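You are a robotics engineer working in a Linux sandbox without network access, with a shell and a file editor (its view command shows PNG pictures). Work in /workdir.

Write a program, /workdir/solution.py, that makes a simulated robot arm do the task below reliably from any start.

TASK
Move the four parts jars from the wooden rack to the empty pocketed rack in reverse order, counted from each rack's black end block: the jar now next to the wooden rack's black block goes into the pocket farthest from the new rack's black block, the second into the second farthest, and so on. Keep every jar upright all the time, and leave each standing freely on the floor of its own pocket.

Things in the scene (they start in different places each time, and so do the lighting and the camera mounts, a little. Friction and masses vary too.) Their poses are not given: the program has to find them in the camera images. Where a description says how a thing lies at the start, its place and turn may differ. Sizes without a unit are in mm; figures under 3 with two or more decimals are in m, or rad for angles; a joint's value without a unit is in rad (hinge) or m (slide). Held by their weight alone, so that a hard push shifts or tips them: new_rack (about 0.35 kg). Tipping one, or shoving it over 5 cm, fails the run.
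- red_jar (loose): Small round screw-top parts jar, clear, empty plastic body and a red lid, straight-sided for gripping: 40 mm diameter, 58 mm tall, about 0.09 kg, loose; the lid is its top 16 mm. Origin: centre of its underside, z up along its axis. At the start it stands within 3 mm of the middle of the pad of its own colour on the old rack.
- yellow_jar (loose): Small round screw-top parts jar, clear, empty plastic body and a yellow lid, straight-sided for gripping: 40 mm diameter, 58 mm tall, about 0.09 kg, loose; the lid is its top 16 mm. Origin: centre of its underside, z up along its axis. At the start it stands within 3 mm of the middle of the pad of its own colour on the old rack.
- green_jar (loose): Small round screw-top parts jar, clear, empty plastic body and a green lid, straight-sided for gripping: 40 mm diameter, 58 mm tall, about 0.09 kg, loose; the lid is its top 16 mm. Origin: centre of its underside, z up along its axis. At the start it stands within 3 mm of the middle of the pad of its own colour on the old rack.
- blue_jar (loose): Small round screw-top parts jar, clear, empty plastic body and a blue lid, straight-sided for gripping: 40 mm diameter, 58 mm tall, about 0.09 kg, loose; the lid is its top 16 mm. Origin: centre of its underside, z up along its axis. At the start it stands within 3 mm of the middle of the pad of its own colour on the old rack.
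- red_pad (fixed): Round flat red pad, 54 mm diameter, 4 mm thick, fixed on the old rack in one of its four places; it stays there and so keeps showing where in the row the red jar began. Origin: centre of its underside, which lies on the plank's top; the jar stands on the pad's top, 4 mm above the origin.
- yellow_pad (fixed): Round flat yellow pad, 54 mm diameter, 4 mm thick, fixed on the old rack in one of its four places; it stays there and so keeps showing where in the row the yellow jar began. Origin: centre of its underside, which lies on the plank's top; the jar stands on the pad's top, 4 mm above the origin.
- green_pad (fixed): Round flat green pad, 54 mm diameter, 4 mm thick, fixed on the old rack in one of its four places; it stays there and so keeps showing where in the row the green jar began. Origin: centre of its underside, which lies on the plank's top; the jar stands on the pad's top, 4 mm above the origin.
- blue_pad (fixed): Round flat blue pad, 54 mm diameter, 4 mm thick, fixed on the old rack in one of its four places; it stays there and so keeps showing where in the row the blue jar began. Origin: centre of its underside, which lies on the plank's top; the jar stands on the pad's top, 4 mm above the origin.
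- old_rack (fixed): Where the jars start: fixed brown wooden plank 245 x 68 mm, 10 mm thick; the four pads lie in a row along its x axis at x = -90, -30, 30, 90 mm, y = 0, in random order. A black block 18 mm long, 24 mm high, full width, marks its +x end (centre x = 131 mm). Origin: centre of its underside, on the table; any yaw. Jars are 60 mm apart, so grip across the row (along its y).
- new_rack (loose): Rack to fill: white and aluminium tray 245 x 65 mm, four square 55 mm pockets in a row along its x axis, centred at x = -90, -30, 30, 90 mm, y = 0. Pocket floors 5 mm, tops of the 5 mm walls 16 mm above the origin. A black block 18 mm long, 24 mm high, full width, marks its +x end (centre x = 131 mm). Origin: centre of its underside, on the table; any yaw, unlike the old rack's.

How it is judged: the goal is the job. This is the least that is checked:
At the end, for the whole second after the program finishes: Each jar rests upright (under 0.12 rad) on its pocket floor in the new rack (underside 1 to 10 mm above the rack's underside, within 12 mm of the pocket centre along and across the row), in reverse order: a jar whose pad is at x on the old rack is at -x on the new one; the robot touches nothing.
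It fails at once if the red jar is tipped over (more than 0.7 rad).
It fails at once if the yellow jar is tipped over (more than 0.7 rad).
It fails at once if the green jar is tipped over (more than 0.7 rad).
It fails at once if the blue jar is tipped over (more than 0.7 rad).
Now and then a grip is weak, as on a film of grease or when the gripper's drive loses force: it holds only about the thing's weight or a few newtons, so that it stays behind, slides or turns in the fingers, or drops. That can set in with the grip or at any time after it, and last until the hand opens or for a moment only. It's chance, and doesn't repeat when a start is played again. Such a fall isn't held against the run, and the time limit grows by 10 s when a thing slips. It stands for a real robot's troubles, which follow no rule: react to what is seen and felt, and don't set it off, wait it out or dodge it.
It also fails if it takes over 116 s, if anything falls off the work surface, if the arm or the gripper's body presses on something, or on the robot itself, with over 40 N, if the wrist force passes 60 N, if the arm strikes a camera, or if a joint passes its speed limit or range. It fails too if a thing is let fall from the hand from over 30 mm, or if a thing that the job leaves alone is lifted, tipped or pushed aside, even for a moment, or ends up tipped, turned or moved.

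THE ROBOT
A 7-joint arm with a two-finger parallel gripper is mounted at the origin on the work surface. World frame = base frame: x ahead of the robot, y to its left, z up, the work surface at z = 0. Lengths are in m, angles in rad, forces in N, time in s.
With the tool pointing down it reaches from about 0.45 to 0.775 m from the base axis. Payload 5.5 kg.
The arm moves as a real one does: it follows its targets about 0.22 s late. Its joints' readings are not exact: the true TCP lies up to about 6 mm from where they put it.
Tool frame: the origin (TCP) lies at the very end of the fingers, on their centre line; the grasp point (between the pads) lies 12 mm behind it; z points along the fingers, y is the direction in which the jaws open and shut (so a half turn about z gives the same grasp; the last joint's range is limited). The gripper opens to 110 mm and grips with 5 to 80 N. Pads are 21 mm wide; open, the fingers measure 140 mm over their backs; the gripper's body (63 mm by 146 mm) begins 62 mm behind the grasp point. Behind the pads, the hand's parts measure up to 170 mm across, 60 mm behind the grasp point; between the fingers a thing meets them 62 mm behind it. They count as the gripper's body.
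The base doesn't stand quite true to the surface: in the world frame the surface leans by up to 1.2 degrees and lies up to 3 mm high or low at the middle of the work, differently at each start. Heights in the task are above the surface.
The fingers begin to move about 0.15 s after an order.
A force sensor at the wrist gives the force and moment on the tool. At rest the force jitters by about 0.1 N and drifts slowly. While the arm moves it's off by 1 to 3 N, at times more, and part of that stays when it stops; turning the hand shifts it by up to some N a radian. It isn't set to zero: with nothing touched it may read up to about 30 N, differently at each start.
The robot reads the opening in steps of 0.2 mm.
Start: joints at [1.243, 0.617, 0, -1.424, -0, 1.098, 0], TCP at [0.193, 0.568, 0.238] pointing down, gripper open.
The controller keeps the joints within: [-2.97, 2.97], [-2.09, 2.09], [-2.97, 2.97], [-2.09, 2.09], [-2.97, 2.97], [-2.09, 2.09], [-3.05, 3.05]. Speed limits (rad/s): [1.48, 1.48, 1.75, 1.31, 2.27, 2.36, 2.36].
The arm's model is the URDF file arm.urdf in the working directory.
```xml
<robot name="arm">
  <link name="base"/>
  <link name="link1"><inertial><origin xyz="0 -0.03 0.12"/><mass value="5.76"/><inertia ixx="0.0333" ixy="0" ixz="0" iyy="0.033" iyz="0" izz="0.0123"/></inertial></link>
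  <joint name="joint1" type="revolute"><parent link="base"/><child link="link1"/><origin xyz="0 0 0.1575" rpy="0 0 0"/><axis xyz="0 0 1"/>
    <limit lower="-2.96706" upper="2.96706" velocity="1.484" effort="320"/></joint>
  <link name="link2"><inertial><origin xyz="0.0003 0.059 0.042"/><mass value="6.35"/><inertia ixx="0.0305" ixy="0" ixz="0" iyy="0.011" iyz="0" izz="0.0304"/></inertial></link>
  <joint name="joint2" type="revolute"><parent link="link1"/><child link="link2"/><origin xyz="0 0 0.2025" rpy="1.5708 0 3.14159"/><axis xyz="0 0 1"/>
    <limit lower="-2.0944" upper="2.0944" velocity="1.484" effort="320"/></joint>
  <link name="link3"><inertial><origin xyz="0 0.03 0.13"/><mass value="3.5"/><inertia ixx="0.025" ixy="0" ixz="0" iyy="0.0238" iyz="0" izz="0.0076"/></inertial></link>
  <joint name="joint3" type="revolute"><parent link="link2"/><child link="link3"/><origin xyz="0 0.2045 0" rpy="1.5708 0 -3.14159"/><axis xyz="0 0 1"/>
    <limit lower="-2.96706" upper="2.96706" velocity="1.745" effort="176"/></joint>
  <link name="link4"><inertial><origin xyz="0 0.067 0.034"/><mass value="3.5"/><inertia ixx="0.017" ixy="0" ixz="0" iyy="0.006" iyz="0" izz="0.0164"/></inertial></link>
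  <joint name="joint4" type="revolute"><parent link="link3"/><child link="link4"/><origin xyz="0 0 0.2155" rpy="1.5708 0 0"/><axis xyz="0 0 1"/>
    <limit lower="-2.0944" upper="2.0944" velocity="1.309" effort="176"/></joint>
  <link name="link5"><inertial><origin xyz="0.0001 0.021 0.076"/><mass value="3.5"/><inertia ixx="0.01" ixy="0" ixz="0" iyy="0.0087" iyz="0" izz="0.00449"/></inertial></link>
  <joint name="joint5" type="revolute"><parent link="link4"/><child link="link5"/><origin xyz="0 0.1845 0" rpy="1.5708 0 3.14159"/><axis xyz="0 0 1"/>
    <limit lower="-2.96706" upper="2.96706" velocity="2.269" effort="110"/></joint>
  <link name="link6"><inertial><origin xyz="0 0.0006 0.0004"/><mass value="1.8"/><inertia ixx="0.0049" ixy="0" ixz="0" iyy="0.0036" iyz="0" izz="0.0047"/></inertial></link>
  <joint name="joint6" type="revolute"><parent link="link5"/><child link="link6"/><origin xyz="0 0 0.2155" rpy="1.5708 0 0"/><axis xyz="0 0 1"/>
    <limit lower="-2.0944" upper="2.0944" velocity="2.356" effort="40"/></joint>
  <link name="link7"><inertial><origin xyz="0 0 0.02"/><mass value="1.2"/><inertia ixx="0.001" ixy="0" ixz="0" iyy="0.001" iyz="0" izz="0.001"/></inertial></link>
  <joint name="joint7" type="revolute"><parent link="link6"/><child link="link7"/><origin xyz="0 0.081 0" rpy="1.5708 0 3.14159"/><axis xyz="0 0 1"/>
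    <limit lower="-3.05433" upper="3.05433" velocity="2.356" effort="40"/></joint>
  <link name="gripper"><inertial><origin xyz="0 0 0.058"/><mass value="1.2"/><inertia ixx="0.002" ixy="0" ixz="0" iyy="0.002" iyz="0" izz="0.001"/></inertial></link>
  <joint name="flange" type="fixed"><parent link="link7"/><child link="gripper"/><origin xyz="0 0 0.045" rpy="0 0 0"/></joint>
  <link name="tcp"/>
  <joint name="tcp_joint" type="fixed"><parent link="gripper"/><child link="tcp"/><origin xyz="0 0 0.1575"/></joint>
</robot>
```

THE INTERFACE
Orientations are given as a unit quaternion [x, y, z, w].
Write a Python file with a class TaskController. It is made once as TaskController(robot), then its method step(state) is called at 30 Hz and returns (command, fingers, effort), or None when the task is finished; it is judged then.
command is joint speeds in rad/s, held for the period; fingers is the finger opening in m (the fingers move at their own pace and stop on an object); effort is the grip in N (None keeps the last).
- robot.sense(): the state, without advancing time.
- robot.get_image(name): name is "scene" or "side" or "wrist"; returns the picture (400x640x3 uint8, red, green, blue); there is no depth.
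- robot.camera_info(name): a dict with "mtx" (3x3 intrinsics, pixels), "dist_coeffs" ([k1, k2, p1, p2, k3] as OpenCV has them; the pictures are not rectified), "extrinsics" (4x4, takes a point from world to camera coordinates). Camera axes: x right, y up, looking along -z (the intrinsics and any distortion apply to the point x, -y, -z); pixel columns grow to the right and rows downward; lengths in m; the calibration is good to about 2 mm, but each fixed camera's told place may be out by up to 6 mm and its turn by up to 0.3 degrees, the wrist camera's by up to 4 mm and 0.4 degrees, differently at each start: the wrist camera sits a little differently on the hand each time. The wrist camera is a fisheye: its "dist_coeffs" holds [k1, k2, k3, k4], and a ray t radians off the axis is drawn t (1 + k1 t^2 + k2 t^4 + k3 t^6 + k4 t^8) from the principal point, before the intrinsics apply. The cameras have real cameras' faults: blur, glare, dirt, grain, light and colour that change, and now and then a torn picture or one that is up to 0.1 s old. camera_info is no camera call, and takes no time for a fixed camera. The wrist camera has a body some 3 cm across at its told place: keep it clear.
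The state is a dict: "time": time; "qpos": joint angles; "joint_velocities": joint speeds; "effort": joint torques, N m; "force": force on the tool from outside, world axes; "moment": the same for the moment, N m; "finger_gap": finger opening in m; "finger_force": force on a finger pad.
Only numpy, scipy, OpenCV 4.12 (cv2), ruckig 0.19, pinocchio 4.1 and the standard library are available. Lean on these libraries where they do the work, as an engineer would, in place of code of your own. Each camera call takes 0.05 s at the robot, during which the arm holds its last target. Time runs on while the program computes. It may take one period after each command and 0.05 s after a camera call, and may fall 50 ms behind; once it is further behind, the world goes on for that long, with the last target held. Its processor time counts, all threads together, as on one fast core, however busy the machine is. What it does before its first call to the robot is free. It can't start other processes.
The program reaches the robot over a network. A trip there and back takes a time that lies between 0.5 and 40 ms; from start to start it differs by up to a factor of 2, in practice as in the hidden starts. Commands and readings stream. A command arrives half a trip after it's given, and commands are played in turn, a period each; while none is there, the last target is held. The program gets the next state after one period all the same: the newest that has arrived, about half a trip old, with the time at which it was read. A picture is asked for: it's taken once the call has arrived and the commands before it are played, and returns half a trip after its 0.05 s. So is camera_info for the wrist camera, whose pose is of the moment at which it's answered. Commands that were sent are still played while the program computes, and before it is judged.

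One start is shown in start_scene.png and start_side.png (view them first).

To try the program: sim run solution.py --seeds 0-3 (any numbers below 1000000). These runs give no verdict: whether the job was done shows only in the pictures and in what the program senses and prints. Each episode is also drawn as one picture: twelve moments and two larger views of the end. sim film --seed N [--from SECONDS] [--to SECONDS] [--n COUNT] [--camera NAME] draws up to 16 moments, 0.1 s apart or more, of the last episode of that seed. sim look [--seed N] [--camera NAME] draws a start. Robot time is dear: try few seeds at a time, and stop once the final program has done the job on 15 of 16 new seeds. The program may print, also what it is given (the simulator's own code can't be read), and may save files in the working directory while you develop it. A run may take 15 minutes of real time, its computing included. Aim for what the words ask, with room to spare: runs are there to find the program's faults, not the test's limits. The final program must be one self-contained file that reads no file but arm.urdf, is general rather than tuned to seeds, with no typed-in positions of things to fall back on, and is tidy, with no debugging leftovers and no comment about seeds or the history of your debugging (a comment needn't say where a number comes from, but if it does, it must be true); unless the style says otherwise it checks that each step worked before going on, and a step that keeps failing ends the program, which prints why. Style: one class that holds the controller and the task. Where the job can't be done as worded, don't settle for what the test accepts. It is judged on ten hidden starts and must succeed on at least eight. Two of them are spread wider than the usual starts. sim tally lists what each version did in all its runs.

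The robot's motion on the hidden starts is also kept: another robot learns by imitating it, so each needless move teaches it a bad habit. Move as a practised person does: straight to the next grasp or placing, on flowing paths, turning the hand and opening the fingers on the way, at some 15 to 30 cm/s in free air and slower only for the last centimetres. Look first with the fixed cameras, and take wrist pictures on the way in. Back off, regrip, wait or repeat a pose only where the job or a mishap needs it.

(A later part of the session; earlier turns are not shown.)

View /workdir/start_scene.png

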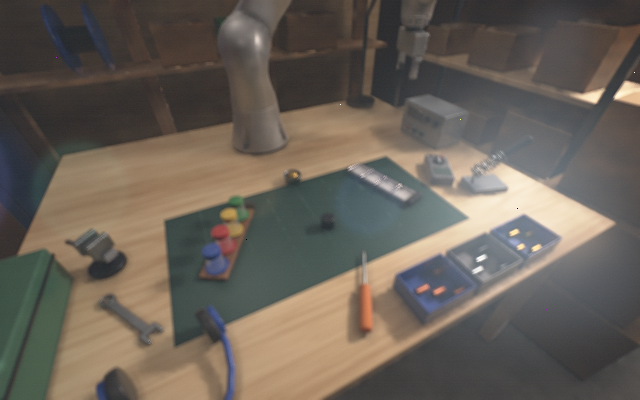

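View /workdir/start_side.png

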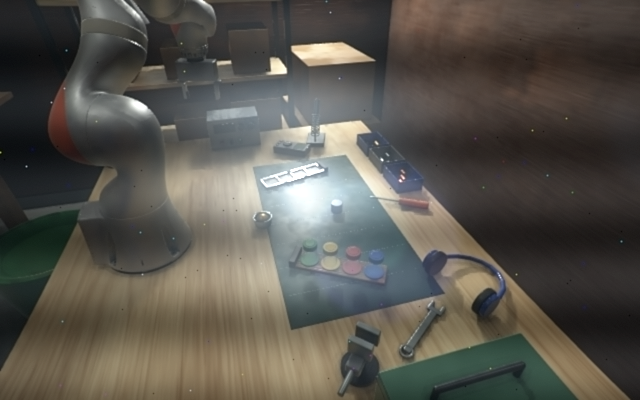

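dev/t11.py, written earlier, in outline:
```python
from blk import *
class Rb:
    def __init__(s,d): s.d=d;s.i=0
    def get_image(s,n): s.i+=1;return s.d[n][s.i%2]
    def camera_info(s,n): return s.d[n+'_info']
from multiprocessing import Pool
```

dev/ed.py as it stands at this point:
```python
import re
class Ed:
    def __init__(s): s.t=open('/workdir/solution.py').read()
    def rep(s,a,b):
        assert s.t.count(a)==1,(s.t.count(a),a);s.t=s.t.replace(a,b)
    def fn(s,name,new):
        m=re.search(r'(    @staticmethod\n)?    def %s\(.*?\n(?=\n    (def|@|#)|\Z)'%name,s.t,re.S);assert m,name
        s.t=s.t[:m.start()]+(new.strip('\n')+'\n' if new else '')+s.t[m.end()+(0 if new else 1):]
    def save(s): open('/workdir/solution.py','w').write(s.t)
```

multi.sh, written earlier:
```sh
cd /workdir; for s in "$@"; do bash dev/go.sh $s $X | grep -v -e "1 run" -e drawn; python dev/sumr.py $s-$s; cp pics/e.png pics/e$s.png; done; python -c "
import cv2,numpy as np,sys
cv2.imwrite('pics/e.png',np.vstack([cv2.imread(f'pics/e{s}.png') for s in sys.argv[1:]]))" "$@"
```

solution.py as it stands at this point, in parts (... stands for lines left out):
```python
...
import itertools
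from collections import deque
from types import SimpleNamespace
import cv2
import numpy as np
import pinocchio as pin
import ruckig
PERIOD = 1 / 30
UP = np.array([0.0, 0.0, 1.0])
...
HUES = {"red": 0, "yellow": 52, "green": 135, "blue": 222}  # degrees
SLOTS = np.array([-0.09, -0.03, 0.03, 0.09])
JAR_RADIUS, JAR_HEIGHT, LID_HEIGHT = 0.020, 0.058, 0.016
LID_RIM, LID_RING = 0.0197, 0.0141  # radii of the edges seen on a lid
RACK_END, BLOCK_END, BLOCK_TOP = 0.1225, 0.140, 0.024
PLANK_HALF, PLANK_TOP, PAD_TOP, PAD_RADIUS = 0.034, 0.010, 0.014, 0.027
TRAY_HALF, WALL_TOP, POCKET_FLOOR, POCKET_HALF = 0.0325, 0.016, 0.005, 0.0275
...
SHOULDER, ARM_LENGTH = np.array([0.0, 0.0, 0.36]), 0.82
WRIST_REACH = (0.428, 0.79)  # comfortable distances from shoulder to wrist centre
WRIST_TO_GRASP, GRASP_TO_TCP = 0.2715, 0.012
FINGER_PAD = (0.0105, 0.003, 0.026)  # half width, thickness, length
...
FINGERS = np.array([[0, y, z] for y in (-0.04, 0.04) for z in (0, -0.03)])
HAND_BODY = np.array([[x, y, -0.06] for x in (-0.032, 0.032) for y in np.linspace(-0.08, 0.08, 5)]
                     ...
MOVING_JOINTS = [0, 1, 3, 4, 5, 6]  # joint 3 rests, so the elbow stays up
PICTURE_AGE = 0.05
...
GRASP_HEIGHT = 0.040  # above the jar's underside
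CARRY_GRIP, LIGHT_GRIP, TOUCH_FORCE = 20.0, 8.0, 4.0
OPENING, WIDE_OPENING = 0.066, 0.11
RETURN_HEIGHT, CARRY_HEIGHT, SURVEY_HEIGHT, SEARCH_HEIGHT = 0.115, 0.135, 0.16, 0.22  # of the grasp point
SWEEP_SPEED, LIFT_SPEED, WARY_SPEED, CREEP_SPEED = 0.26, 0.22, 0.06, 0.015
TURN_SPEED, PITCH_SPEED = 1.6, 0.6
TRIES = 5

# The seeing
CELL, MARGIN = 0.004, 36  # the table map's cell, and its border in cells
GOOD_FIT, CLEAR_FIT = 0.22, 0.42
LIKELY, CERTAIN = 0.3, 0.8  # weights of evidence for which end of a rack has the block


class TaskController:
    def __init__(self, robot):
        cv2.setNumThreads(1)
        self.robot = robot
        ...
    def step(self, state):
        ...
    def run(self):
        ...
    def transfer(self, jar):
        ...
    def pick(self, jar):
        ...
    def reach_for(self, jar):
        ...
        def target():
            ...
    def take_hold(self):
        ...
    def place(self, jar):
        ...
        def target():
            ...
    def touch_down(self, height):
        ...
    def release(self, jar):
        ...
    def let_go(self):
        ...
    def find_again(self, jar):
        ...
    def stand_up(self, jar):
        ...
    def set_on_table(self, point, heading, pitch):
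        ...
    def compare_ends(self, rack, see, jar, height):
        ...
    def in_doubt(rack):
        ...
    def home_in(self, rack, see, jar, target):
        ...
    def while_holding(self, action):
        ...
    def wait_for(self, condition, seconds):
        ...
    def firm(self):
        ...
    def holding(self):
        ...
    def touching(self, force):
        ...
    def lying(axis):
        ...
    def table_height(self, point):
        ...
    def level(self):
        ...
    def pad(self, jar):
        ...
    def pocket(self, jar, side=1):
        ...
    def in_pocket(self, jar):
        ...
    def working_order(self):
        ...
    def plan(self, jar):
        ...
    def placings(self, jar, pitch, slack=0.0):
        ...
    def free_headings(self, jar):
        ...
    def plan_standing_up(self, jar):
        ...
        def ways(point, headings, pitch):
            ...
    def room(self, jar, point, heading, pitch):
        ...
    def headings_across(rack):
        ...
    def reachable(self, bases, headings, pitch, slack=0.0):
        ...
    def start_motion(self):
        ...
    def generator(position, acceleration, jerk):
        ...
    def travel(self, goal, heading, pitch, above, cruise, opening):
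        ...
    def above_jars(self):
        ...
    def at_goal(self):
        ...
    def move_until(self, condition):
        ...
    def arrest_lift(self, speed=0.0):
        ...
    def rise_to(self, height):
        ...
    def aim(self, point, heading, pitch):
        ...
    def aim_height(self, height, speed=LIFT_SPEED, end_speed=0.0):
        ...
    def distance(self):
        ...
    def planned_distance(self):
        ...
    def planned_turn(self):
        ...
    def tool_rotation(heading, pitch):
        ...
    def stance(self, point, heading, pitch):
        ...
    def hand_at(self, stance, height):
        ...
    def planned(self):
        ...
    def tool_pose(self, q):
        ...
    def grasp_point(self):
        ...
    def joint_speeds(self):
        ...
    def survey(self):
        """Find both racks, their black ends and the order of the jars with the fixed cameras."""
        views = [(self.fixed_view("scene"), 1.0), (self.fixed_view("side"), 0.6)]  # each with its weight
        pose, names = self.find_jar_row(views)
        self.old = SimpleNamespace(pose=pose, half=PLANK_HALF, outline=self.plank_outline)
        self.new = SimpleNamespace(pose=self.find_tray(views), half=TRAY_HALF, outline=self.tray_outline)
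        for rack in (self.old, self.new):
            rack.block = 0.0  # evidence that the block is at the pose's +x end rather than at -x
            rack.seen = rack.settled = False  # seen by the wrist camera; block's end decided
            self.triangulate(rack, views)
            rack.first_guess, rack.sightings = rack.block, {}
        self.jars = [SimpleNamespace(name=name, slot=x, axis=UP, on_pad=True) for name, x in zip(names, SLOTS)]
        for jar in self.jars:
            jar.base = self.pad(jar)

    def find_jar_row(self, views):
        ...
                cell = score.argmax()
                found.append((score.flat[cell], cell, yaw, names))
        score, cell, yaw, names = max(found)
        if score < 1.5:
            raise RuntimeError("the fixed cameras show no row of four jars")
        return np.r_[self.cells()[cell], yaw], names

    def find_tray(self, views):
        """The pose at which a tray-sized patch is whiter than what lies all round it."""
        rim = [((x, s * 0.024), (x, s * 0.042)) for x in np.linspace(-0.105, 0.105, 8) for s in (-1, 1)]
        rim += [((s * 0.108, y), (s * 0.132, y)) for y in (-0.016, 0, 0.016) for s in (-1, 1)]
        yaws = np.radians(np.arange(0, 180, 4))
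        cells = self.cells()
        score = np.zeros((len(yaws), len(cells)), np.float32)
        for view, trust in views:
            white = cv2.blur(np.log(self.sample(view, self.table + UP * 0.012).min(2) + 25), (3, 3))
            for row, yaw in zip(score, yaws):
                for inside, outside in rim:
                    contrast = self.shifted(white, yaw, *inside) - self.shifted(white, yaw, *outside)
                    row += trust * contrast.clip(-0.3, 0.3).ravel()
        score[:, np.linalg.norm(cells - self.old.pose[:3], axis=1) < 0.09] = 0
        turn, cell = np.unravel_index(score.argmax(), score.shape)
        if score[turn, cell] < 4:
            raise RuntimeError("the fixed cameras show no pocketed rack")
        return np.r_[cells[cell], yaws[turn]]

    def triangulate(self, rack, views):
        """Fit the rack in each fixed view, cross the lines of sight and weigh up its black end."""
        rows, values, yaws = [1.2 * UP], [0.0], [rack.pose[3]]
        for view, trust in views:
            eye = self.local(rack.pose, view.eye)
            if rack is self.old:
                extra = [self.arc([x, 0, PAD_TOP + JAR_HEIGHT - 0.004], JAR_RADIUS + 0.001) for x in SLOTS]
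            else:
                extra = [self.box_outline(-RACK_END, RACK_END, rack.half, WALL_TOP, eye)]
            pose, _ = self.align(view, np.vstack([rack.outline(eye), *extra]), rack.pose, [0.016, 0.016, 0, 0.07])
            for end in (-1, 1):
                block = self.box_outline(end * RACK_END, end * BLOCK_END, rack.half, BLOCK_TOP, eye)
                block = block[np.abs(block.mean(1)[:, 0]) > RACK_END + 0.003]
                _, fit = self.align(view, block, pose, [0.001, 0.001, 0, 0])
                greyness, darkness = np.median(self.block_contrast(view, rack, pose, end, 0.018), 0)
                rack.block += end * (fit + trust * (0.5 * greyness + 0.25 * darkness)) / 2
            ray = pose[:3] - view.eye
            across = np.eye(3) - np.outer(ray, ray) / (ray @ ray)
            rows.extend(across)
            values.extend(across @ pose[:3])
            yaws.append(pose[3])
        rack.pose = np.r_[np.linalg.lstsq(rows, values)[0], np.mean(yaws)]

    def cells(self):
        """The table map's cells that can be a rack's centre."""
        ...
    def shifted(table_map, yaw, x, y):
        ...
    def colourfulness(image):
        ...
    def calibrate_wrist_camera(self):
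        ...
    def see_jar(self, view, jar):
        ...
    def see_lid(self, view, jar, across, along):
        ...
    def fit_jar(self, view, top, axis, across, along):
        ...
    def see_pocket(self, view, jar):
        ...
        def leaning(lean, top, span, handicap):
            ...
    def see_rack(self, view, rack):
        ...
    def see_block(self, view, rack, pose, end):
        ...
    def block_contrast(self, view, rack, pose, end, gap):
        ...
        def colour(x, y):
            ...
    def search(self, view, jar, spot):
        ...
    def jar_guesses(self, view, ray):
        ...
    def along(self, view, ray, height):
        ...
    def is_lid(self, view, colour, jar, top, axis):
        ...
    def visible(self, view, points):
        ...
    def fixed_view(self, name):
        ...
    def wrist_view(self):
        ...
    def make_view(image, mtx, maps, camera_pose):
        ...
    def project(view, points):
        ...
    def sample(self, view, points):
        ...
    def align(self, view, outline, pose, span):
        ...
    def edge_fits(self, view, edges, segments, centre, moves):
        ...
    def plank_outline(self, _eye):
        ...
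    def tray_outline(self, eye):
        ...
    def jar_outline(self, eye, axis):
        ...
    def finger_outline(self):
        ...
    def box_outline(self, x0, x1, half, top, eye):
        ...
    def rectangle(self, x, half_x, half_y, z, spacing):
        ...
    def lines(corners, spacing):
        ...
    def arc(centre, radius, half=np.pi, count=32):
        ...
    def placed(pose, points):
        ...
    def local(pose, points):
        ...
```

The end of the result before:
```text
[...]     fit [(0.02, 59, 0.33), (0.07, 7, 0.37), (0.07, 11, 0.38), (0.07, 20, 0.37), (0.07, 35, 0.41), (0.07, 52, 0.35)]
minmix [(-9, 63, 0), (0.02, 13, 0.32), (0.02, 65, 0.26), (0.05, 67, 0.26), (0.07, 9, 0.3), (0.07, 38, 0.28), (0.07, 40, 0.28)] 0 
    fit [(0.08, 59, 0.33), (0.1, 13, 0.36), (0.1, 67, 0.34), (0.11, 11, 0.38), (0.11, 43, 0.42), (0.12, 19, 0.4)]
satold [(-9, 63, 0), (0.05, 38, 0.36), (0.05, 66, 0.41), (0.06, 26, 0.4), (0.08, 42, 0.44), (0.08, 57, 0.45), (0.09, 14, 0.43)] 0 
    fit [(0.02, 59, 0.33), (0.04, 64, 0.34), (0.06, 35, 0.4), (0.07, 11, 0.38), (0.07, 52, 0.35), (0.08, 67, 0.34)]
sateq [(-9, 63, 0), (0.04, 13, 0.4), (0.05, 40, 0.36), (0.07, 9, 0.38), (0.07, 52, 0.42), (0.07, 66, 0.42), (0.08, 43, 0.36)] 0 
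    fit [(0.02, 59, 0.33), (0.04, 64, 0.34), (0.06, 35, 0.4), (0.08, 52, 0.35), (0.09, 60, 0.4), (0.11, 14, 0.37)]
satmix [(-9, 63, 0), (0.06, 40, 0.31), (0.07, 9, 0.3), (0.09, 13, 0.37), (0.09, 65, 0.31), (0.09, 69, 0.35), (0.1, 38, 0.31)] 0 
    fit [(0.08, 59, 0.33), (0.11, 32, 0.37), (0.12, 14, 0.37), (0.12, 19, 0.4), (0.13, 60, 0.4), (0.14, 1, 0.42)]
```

```bash
cd /workdir/dev; python - <<'P'
from t11 import *
R=pickle.load(open('data/tray.pkl','rb'))
for s in(63,43,59):
  for k,P in R[s].items(): print(s,k,[(q[0].round(2).tolist(),round(float(q[1]),2),round(q[2],2)) for q in P])
cv2.imwrite('pics/b.png',np.vstack([np.hstack([load(s)['scene'][0],load(s)['side'][0]]) for s in(63,43,59)])[...,::-1])
P
```

View /workdir/pics/b.png

```text
63 minold [([0.78, 0.27, 0.0, 1.54], 0.33, 0.29), ([0.78, 0.12, 0.0, 1.61], 0.32, 0.29), ([0.57, 0.27, 0.0, 1.75], 0.31, 0.28)]
63 mineq [([0.56, 0.3, 0.0, 1.82], 0.31, 0.28), ([0.69, -0.49, 0.0, 2.09], 0.27, 0.04), ([0.78, 0.12, 0.0, 1.61], 0.26, 0.29)]
63 minmix [([0.56, 0.3, 0.0, 1.82], 0.27, 0.28), ([0.55, 0.39, 0.0, 1.68], 0.24, 0.14), ([0.57, 0.2, 0.0, 1.54], 0.19, 0.15)]
63 satold [([0.56, 0.3, 0.0, 1.82], 0.32, 0.28), ([0.55, 0.39, 0.0, 1.68], 0.25, 0.14), ([0.44, -0.5, 0.0, 0.7], 0.2, 0.07)]
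63 sateq [([0.57, 0.29, 0.0, 1.75], 0.34, 0.28), ([0.6, -0.3, 0.0, 1.88], 0.27, 0.09), ([0.55, 0.39, 0.0, 1.68], 0.26, 0.14)]
63 satmix [([0.56, 0.3, 0.0, 1.82], 0.28, 0.28), ([0.55, 0.39, 0.0, 1.68], 0.25, 0.14), ([0.57, 0.2, 0.0, 1.54], 0.19, 0.15)]
43 minold [([0.78, 0.15, 0.0, 1.61], 0.35, 0.34), ([0.47, -0.31, 0.0, 1.61], 0.35, 0.42), ([0.78, 0.26, 0.0, 1.61], 0.31, 0.3)]
43 mineq [([0.47, -0.32, 0.0, 1.61], 0.35, 0.42), ([0.78, 0.15, 0.0, 1.61], 0.31, 0.34), ([0.62, -0.46, 0.0, 0.42], 0.27, 0.11)]
43 minmix [([0.47, -0.32, 0.0, 1.61], 0.33, 0.42), ([0.79, 0.15, 0.0, 1.4], 0.21, 0.31), ([0.54, -0.41, 0.0, 2.44], 0.2, 0.07)]
43 satold [([0.47, -0.32, 0.0, 1.61], 0.35, 0.42), ([0.52, -0.42, 0.0, 2.37], 0.22, 0.11), ([0.78, 0.16, 0.0, 1.61], 0.22, 0.33)]
43 sateq [([0.47, -0.32, 0.0, 1.61], 0.36, 0.42), ([0.52, -0.42, 0.0, 2.37], 0.27, 0.11), ([0.72, 0.04, 0.0, 0.42], 0.24, 0.06)]
43 satmix [([0.47, -0.32, 0.0, 1.61], 0.31, 0.42), ([0.53, -0.42, 0.0, 2.23], 0.21, 0.12), ([0.43, -0.48, 0.0, 0.91], 0.17, 0.1)]
59 minold [([0.54, 0.33, 0.0, 3.0], 0.4, 0.33), ([0.78, 0.16, 0.0, 1.61], 0.37, 0.31), ([0.78, 0.26, 0.0, 1.61], 0.3, 0.28)]
59 mineq [([0.54, 0.33, 0.0, 3.0], 0.4, 0.33), ([0.78, 0.14, 0.0, 1.61], 0.32, 0.31), ([0.78, -0.14, 0.0, 1.61], 0.28, 0.25)]
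59 minmix [([0.54, 0.33, 0.0, 3.0], 0.36, 0.33), ([0.78, 0.12, 0.0, 1.95], 0.19, 0.1), ([0.79, -0.14, 0.0, 1.61], 0.18, 0.25)]
59 satold [([0.54, 0.33, 0.0, 3.0], 0.43, 0.33), ([0.78, 0.15, 0.0, 1.61], 0.24, 0.31), ([0.45, 0.34, 0.0, 3.07], 0.23, 0.19)]
59 sateq [([0.54, 0.33, 0.0, 3.0], 0.43, 0.33), ([0.6, -0.44, 0.0, 0.56], 0.23, 0.1), ([0.78, 0.15, 0.0, 1.61], 0.23, 0.31)]
59 satmix [([0.54, 0.33, 0.0, 3.0], 0.41, 0.33), ([0.5, 0.42, 0.0, 0.98], 0.17, 0.11), ([0.79, -0.14, 0.0, 1.61], 0.16, 0.25)]
```

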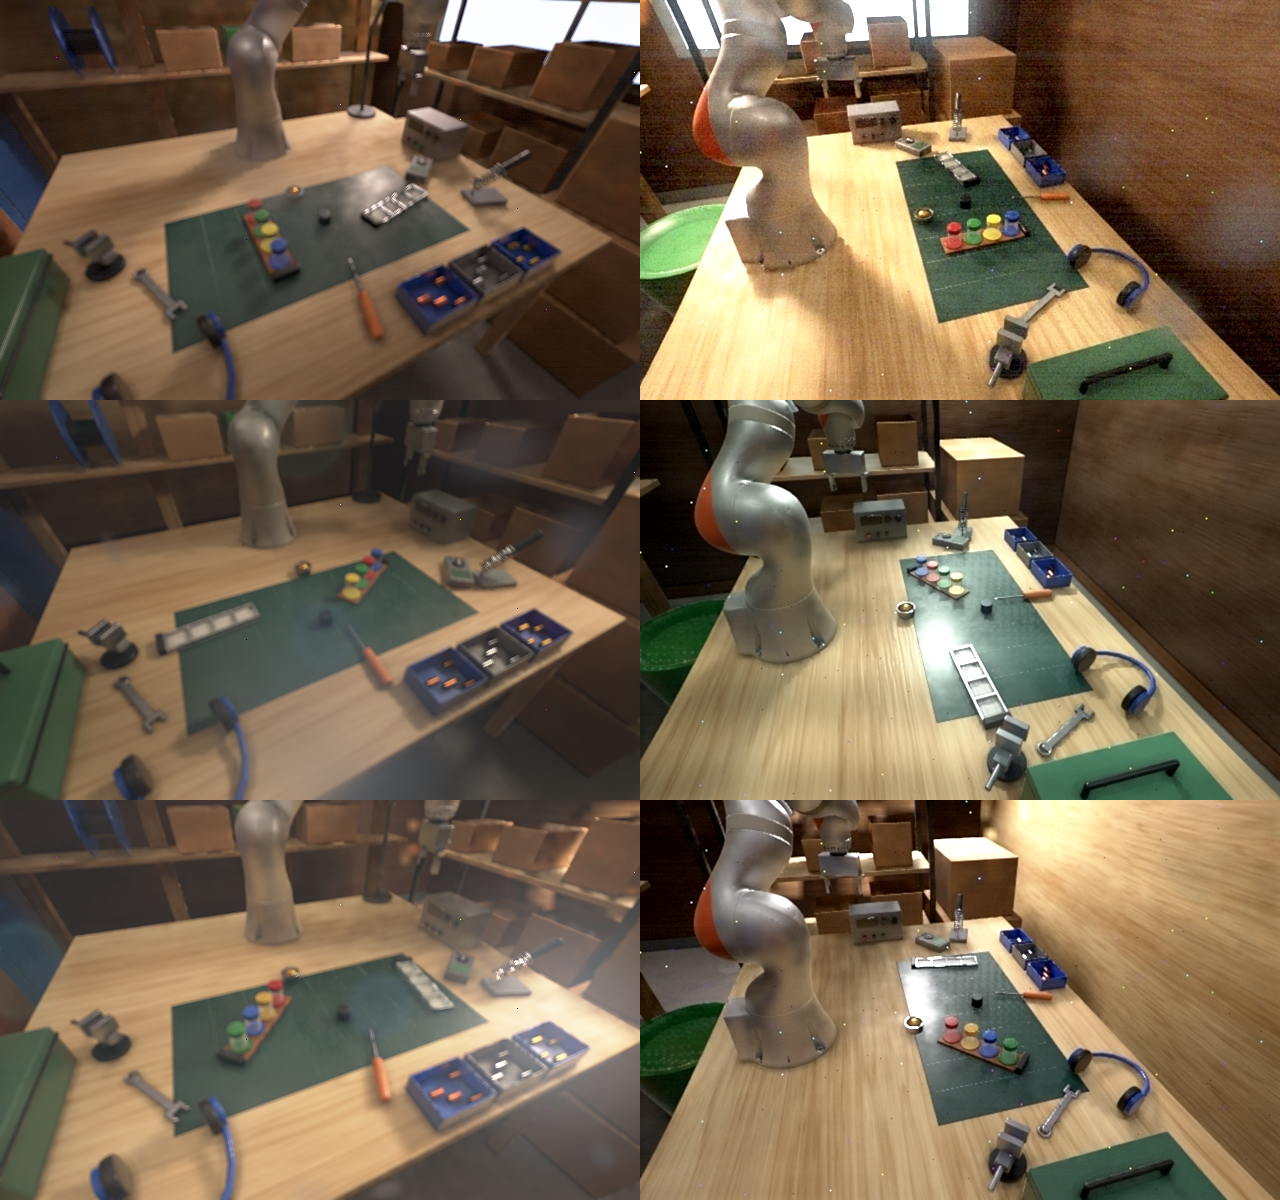

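```bash
cd /workdir/dev; python - <<'P'
from t11 import *
R=pickle.load(open('data/tray.pkl','rb'))
T=[o['satmix'][0][0] for o in R]
print(np.min(T,0),np.max(T,0))
for k in R[0]:
  for w in(1,2):
    M=[]
    for s,o in enumerate(R):
        t=[q[1]+w*q[2] for q in o[k] if np.linalg.norm(q[0][:2]-T[s][:2])<.035];f=[q[1]+w*q[2] for q in o[k] if np.linalg.norm(q[0][:2]-T[s][:2])>=.035]
        M.append((round(float(max(f)/t[0]),2),s,round(float(t[0]),2)))
    print(k,w,sorted(M)[::-1][:7])
P
cat > t12.py <<'P'
from t11 import *
R=pickle.load(open('data/tray.pkl','rb'))
T=[o['satmix'][0][0] for o in R]
def two(s):
    c.robot=Rb(load(s));V=[(c.fixed_view('scene'),1.),(c.fixed_view('side'),.6)];old,_=c.find_jar_row(V)
    sides=[[((x,k*.024),(x,k*.042)) for x in np.linspace(-.105,.105,8)] for k in(-1,1)]+[[((k*.108,y),(k*.132,y)) for y in(-.016,0,.016)] for k in(-1,1)]
    S=np.zeros((4,len(yaws),len(cells)),np.float32);E=np.zeros((3,len(yaws),len(cells)),np.float32)
    for v,t in V:
        P=c.table+UP*.012;r=c.sample(v,P);w=cv2.blur(2*np.log(r.min(2)+25)-np.log(r.max(2)+25),(3,3))
        px=c.project(v,P);ed=cv2.remap(v.broad,np.float32(px),None,1)@[1,1j]
        dx,dy=[(c.project(v,P+d*1e-3)-px)@[1,1j] for d in np.eye(3)[:2]]
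        for j,yaw in enumerate(yaws):
            for k,sd in enumerate(sides):
                for a,b in sd: S[k,j]+=t*(c.shifted(w,yaw,*a)-c.shifted(w,yaw,*b)).clip(-.3,.3).ravel()/len(sd)
            al,ac=[-(ed*np.conj(d)/d).real for d in(dx*np.cos(a)+dy*np.sin(a) for a in(yaw,yaw+np.pi/2))]
            for k in(0,1): E[k,j]+=t*np.mean([c.shifted(al,yaw,x,(2*k-1)*.0325) for x in np.linspace(-.105,.105,8)],0).ravel()
            E[2,j]+=t*np.mean([c.shifted(ac,yaw,x,y) for x in np.linspace(-.12,.12,5) for y in(-.014,.014)],0).ravel()
    out={};m=np.linalg.norm(cells-old[:3],axis=1)<.09;d=np.linalg.norm(cells-T[s][:3],axis=1)
    so=(8*S[:2].sum(0)+3*S[2:].sum(0))/22;mix=(S.mean(0)+S.min(0))/2
    for n,sc in dict(so=so,mix=mix,emin=E.min(0),emean=(E.sum(0)+E[2])/4,so_emin=so+E.min(0),so_e2=so+E[2],so_em=so+(E.sum(0)+E[2])/4,mix_emin=mix+E.min(0)).items():
        sc=sc.max(0);sc[m]=0;out[n]=(round(float(sc[d>.04].max()/sc[d<.025].max()),2),round(float(sc[d>.1].max()/sc[d<.025].max()),2),s,round(float(sc[d<.025].max()),2),round(float(d[sc.argmax()]),3))
    return out
if __name__=='__main__':
    Q=Pool(4).map(two,range(70))
    for k in Q[0]: print(k,sorted([q[k] for q in Q])[::-1][:4],'\n   ',sorted([q[k][1:] for q in Q])[::-1][:5],min(q[k][3] for q in Q))
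P
OMP_NUM_THREADS=1 python t12.py
```

```text
[ 0.4    -0.316   0.      0.0698] [0.672  0.332  0.     3.0718]
minold 1 [(1.04, 63, 0.59), (0.94, 59, 0.73), (0.9, 67, 0.68), (0.9, 43, 0.77), (0.85, 11, 0.78), (0.84, 7, 0.75), (0.83, 18, 0.68)]
minold 2 [(1.04, 63, 0.88), (0.94, 59, 1.06), (0.89, 67, 1.02), (0.87, 43, 1.19), (0.84, 11, 1.16), (0.84, 7, 1.13), (0.82, 65, 1.01)]
mineq 1 [(0.94, 63, 0.59), (0.86, 59, 0.73), (0.83, 43, 0.77), (0.81, 13, 0.72), (0.8, 67, 0.67), (0.8, 52, 0.76), (0.8, 11, 0.79)]
mineq 2 [(0.96, 63, 0.88), (0.88, 59, 1.06), (0.82, 43, 1.19), (0.8, 52, 1.11), (0.8, 11, 1.17), (0.79, 13, 1.08), (0.78, 67, 1.01)]
minmix 1 [(0.82, 13, 0.68), (0.74, 67, 0.59), (0.72, 65, 0.57), (0.71, 19, 0.84), (0.7, 63, 0.55), (0.7, 1, 0.88), (0.69, 43, 0.75)]
minmix 2 [(0.79, 13, 1.04), (0.73, 67, 0.93), (0.71, 43, 1.17), (0.71, 19, 1.24), (0.69, 1, 1.3), (0.68, 11, 1.12), (0.67, 65, 0.89)]
satold 1 [(0.82, 66, 0.83), (0.79, 26, 0.8), (0.78, 64, 0.79), (0.78, 35, 0.83), (0.77, 52, 0.79), (0.76, 57, 0.92), (0.76, 14, 0.8)]
satold 2 [(0.8, 59, 1.09), (0.8, 35, 1.23), (0.79, 66, 1.25), (0.79, 64, 1.13), (0.78, 52, 1.14), (0.77, 26, 1.19), (0.76, 11, 1.16)]
sateq 1 [(0.81, 52, 0.76), (0.77, 13, 0.76), (0.76, 35, 0.82), (0.75, 66, 0.84), (0.74, 64, 0.8), (0.74, 1, 0.9), (0.73, 26, 0.81)]
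sateq 2 [(0.8, 52, 1.11), (0.79, 59, 1.08), (0.79, 35, 1.22), (0.76, 64, 1.13), (0.75, 66, 1.26), (0.73, 49, 1.4), (0.73, 26, 1.21)]
satmix 1 [(0.72, 1, 0.89), (0.69, 63, 0.57), (0.69, 40, 0.68), (0.69, 13, 0.73), (0.66, 19, 0.84), (0.62, 65, 0.64), (0.61, 39, 0.78)]
satmix 2 [(0.7, 1, 1.31), (0.67, 19, 1.24), (0.67, 13, 1.09), (0.65, 40, 1.05), (0.63, 63, 0.85), (0.62, 59, 1.07), (0.62, 32, 1.19)]
so [(0.89, 0.89, 66, 0.41, 0.006), (0.87, 0.87, 38, 0.36, 0.0), (0.86, 0.86, 26, 0.4, 0.006), (0.82, 0.82, 57, 0.45, 0.0)] 
    [(0.89, 66, 0.41, 0.006), (0.87, 38, 0.36, 0.0), (0.86, 26, 0.4, 0.006), (0.82, 57, 0.45, 0.0), (0.81, 42, 0.44, 0.0)] 0.32
mix [(0.87, 0.85, 63, 0.28, 0.0), (0.81, 0.63, 39, 0.36, 0.0), (0.8, 0.8, 40, 0.31, 0.0), (0.8, 0.65, 1, 0.47, 0.0)] 
    [(0.85, 63, 0.28, 0.0), (0.8, 40, 0.31, 0.0), (0.77, 9, 0.3, 0.0), (0.76, 13, 0.37, 0.0), (0.74, 69, 0.35, 0.0)] 0.28
emin [(1.95, 1.95, 13, 0.13, 0.124), (1.77, 1.77, 32, 0.12, 0.371), (1.65, 1.65, 55, 0.16, 0.286), (1.59, 1.59, 24, 0.16, 0.511)] 
    [(1.95, 13, 0.13, 0.124), (1.77, 32, 0.12, 0.371), (1.65, 55, 0.16, 0.286), (1.59, 24, 0.16, 0.511), (1.58, 60, 0.14, 0.634)] 0.12
emean [(0.93, 0.76, 67, 0.41, 0.006), (0.91, 0.91, 59, 0.38, 0.004), (0.89, 0.75, 43, 0.46, 0.013), (0.89, 0.67, 39, 0.48, 0.016)] 
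    [(0.91, 59, 0.38, 0.004), (0.88, 7, 0.37, 0.012), (0.87, 32, 0.37, 0.009), (0.85, 3, 0.4, 0.009), (0.84, 52, 0.37, 0.006)] 0.37
so_emin [(0.83, 0.57, 5, 0.57, 0.006), (0.8, 0.8, 59, 0.5, 0.004), (0.8, 0.5, 43, 0.68, 0.012), (0.78, 0.78, 52, 0.51, 0.004)] 
    [(0.8, 59, 0.5, 0.004), (0.78, 52, 0.51, 0.004), (0.78, 13, 0.55, 0.008), (0.76, 32, 0.54, 0.006), (0.75, 55, 0.53, 0.008)] 0.5
so_e2 [(1.19, 1.19, 52, 0.51, 0.123), (1.16, 1.16, 60, 0.6, 0.134), (1.13, 1.13, 55, 0.53, 0.132), (1.12, 1.09, 59, 0.5, 0.076)] 
    [(1.19, 52, 0.51, 0.123), (1.16, 60, 0.6, 0.134), (1.13, 55, 0.53, 0.132), (1.09, 59, 0.5, 0.076), (1.06, 66, 0.63, 0.084)] 0.5
so_em [(0.82, 0.82, 66, 0.87, 0.008), (0.82, 0.67, 40, 0.74, 0.011), (0.78, 0.78, 52, 0.81, 0.004), (0.77, 0.77, 38, 0.81, 0.006)] 
    [(0.82, 66, 0.87, 0.008), (0.78, 52, 0.81, 0.004), (0.77, 38, 0.81, 0.006), (0.75, 63, 0.65, 0.008), (0.72, 64, 0.88, 0.009)] 0.65
mix_emin [(0.82, 0.82, 65, 0.5, 0.006), (0.81, 0.81, 13, 0.47, 0.004), (0.8, 0.8, 52, 0.41, 0.004), (0.79, 0.54, 43, 0.58, 0.012)] 
    [(0.82, 65, 0.5, 0.006), (0.81, 13, 0.47, 0.004), (0.8, 52, 0.41, 0.004), (0.72, 63, 0.51, 0.0), (0.71, 3, 0.53, 0.006)] 0.41
```

```bash
cd /workdir/dev && python - <<'P'
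from ed import *
e=Ed()
e.fn('find_tray','''
    def find_tray(self, views):
        """Of the most distinct white patches of the tray's size, the one that best shows its outline too."""
        yaws, cells = np.radians(np.arange(0, 180, 4)), self.cells()
        sides = sum(trust * self.tray_contrasts(view, yaws) for view, trust in views)
        score = (sides.mean(0) + sides.min(0)) / 2
        pose, found = self.old.pose, []
        for _ in range(4):
            score[:, np.linalg.norm(cells - pose[:3], axis=1) < 0.09] = 0
            turn, cell = np.unravel_index(score.argmax(), score.shape)
            pose = np.r_[cells[cell], yaws[turn]]
            fit = sum(trust * self.fit_from_afar(view, self.new, pose)[1] for view, trust in views)
            found.append((score[turn, cell] + fit, pose))
        merit, pose = max(found, key=lambda patch: patch[0])
        if merit < 0.3:
            raise RuntimeError("the fixed cameras show no pocketed rack")
        return pose

    def tray_contrasts(self, view, yaws):
        """For each of a tray's four sides, each yaw and each cell: how much whiter inside is than outside."""
        sides = [[((x, s * 0.024), (x, s * 0.042)) for x in np.linspace(-0.105, 0.105, 8)] for s in (-1, 1)]
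        sides += [[((s * 0.108, y), (s * 0.132, y)) for y in (-0.016, 0, 0.016)] for s in (-1, 1)]
        light = np.log(self.sample(view, self.table + UP * 0.012) + 25)
        white = cv2.blur(2 * light.min(2) - light.max(2), (3, 3))

        def contrast(yaw, inside, outside):
            return (self.shifted(white, yaw, *inside) - self.shifted(white, yaw, *outside)).clip(-0.3, 0.3).ravel()

        return np.array([[sum(contrast(yaw, *pair) for pair in side) / len(side) for yaw in yaws] for side in sides])

    def fit_from_afar(self, view, rack, pose):
        """Align a rack, with the lids on it or with its side walls, in a fixed view."""
        eye = self.local(pose, view.eye)
        if rack is self.old:
            extra = [self.arc([x, 0, PAD_TOP + JAR_HEIGHT - 0.004], JAR_RADIUS + 0.001) for x in SLOTS]
        else:
            extra = [self.box_outline(-RACK_END, RACK_END, rack.half, WALL_TOP, eye)]
        return self.align(view, np.vstack([rack.outline(eye), *extra]), pose, [0.016, 0.016, 0, 0.07])
''')
e.rep('''            if rack is self.old:
                extra = [self.arc([x, 0, PAD_TOP + JAR_HEIGHT - 0.004], JAR_RADIUS + 0.001) for x in SLOTS]
            else:
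                extra = [self.box_outline(-RACK_END, RACK_END, rack.half, WALL_TOP, eye)]
            pose, _ = self.align(view, np.vstack([rack.outline(eye), *extra]), rack.pose, [0.016, 0.016, 0, 0.07])
''','''            pose, _ = self.fit_from_afar(view, rack, rack.pose)
''')
e.rep('''        pose, names = self.find_jar_row(views)
        self.old = SimpleNamespace(pose=pose, half=PLANK_HALF, outline=self.plank_outline)
        self.new = SimpleNamespace(pose=self.find_tray(views), half=TRAY_HALF, outline=self.tray_outline)
''','''        self.old = SimpleNamespace(half=PLANK_HALF, outline=self.plank_outline)
        self.new = SimpleNamespace(half=TRAY_HALF, outline=self.tray_outline)
        self.old.pose, names = self.find_jar_row(views)
        self.new.pose = self.find_tray(views)
''')
e.save()
P
cat > t13.py <<'P'
from t11 import *
import time
def three(s):
    c.robot=Rb(load(s));t=time.process_time();c.survey();t=time.process_time()-t;V=[(c.fixed_view('scene'),1.),(c.fixed_view('side'),.6)]
    p0=c.find_tray(V)
    blobs=0
    for view,trust in V:
        for z,w in((PAD_TOP+JAR_HEIGHT-.006,1.),(PAD_TOP,.7)):
            blobs=blobs+trust*w*cv2.morphologyEx(cv2.blur(c.colourfulness(c.sample(view,c.table+UP*z)),(5,5)),cv2.MORPH_TOPHAT,np.ones((19,19)))
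    maps=dict(zip(HUES,cv2.split(np.sqrt(blobs+1e-3))));B={}
    for yaw in yaws:
        sl=[{n:c.shifted(maps[n],yaw,x,0) for n in HUES} for x in SLOTS]
        for N in itertools.permutations(HUES):
            k=min(N,N[::-1]);B[k]=max(B.get(k,0),sum(a[n] for a,n in zip(sl,N)).max())
    b=sorted(B.values())
    T=[]
    r=c.new
    X,Y=np.meshgrid(np.arange(-.18,.18,.002),np.arange(-.05,.05,.002))
    ims=[]
    for v,_ in V:
        im=np.ascontiguousarray(c.sample(v,c.placed(r.pose,np.dstack([X*np.sign(r.block),Y,X*0+.014]))).astype(np.uint8))
        for x in(29,151):
            for y in(9,41): cv2.circle(im,(x,y),1,(255,0,255),-1)
        ims.append(im)
    im=np.vstack(ims);cv2.putText(im,f'{s} {r.block:.2f}',(2,10),0,.35,(255,255,0))
    lb=[round(float(k.block*(1 if lab[s][i]=='+' else -1)),2) for i,k in enumerate((c.old,c.new))] if s<30 else [9,9]
    return s,t,b[-1],b[-2]/b[-1],np.abs(c.local(p0,r.pose[:3])[:2]).max(),abs(p0[3]-r.pose[3]),abs(r.pose[2]),*lb,im
Q=Pool(4).map(three,range(70))
for i,n in enumerate('time jarscore jarratio move turn z old new'.split(),1):
    v=sorted((round(float(q[i]),3),q[0]) for q in Q);print(n,v[:4],v[-4:])
A=[q[-1] for q in Q];cv2.imwrite('pics/b.png',np.vstack([np.hstack(A[i:i+7]) for i in range(0,70,7)])[...,::-1])
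P
OMP_NUM_THREADS=1 python t13.py
```

View /workdir/pics/b.png

```text
time [(0.347, 64), (0.367, 69), (0.373, 66), (0.388, 63)] [(0.579, 10), (0.579, 15), (0.595, 5), (0.596, 0)]
jarscore [(2.891, 56), (2.918, 6), (3.033, 29), (3.139, 44)] [(4.66, 65), (4.679, 64), (4.74, 15), (4.776, 1)]
jarratio [(0.749, 69), (0.752, 62), (0.754, 30), (0.758, 17)] [(0.912, 60), (0.917, 46), (0.919, 15), (0.922, 61)]
move [(0.001, 2), (0.001, 9), (0.001, 15), (0.001, 44)] [(0.011, 64), (0.013, 7), (0.013, 63), (0.014, 69)]
turn [(0.0, 51), (0.001, 50), (0.001, 67), (0.002, 11)] [(0.031, 9), (0.031, 43), (0.039, 58), (0.039, 69)]
z [(0.0, 5), (0.0, 18), (0.0, 26), (0.0, 28)] [(0.003, 62), (0.003, 63), (0.004, 39), (0.004, 40)]
old [(-0.07, 1), (-0.05, 8), (0.11, 6), (0.12, 14)] [(9.0, 66), (9.0, 67), (9.0, 68), (9.0, 69)]
new [(-0.01, 29), (0.02, 22), (0.11, 13), (0.12, 17)] [(9.0, 66), (9.0, 67), (9.0, 68), (9.0, 69)]
```

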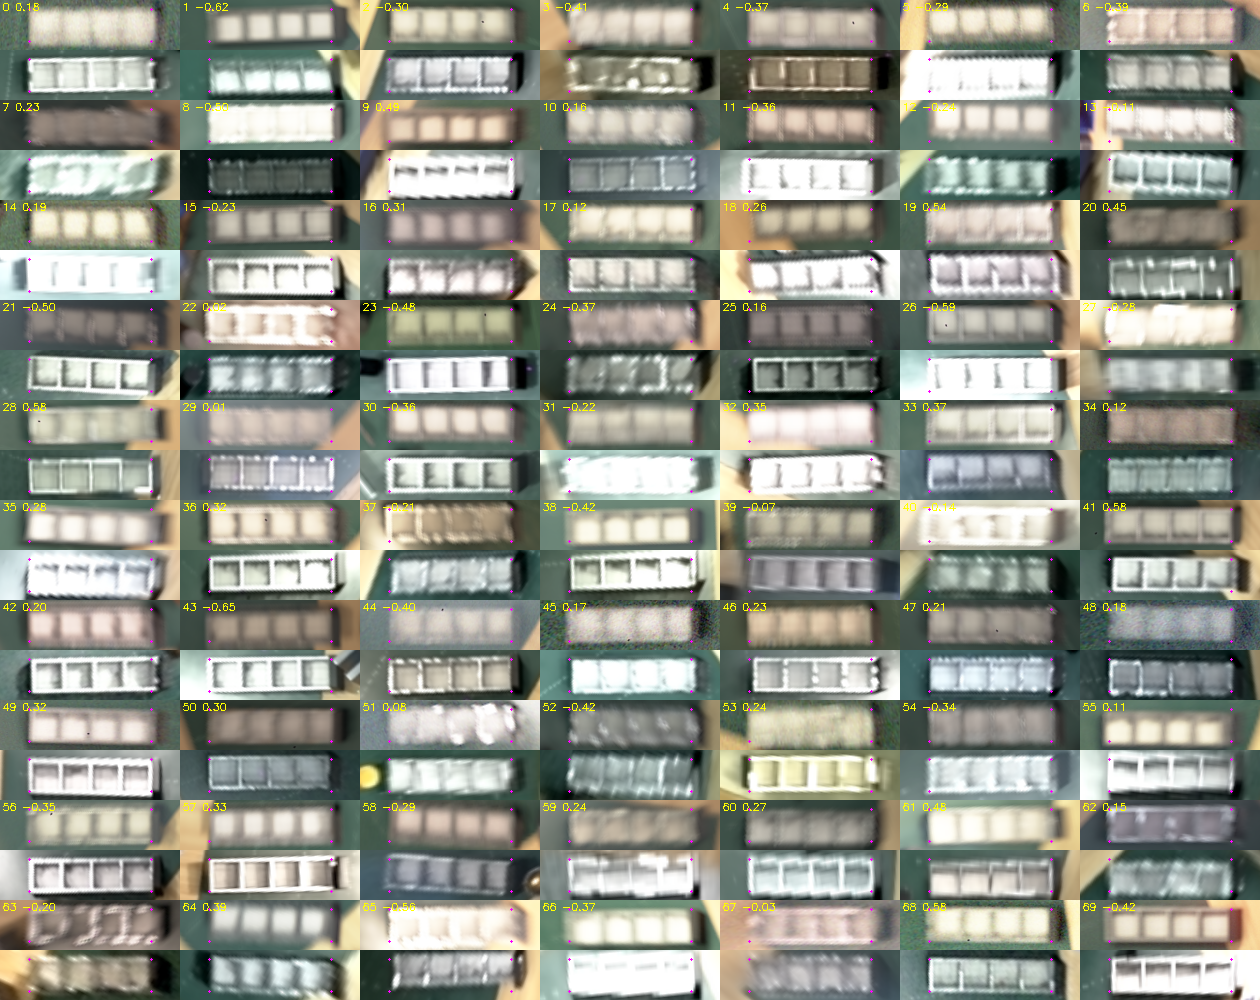

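```bash
cd /workdir && sed -i 's/^LIKELY, CERTAIN = 0.3, 0.8/LIKELY, CERTAIN = 0.35, 0.8/' solution.py && awk 'length>120' solution.py; bash dev/multi.sh 37 43 63 1005
```

View /workdir/pics/e.png

```text
seed 37: ran (37.78 s, 0.26 s of it while the program computed)
   {'wrist_N': 16.79, 'joint_speed': 0.67}
    It is not clear which end has the black block; taking a better look.
    The grip is weak; gripping again.
    All four jars stand in their pockets.
37 views 21 survey ['-0.28'] ['-0.21'] blk 0.01 0.03 0.03 0.40 0.03 0.39 0.03 0.39 0.45 0.41 | minfit rack 0.40 lid 0.40 hand 0.40 | touch -3.1 1.3 -0.1 -2.3 | lean {'0.00', '-0.00'} pitch ['0.', '-0.', '-0.', '-0.']
seed 43: ran (37.93 s, 0.36 s of it while the program computed)
   {'wrist_N': 15.17, 'joint_speed': 0.35}
    All four jars stand in their pockets.
43 views 17 survey ['-0.02'] ['-0.65'] blk 0.05 0.01 0.66 0.64 | minfit rack 0.56 lid 0.43 hand 0.52 | touch 1.3 -0.6 -1.1 -1.7 | lean {'0.00', '-0.00'} pitch ['0.', '0.', '0.', '-0.']
seed 63: ran (36.7 s, 0.16 s of it while the program computed)
   {'wrist_N': 16.23, 'joint_speed': 0.36}
    All four jars stand in their pockets.
63 views 19 survey ['0.35'] ['-0.22'] blk 0.51 0.55 0.04 0.03 | minfit rack 0.52 lid 0.35 hand 0.41 | touch -1.8 0.5 -0.9 1.4 | lean {'0.00', '-0.00'} pitch ['0.', '0.', '0.', '0.']
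seed 1005: ran (29.92 s, 0.33 s of it while the program computed)
   {'wrist_N': 15.37, 'joint_speed': 0.58}
    All four jars stand in their pockets.
1005 views 17 survey ['0.34'] ['0.52'] blk 0.04 0.06 0.54 0.55 | minfit rack 0.60 lid 0.40 hand 0.41 | touch 0.6 -1.5 -2.0 -1.6 | lean {'0.00', '-0.00'} pitch ['0.', '-0.', '0.', '-0.']
```

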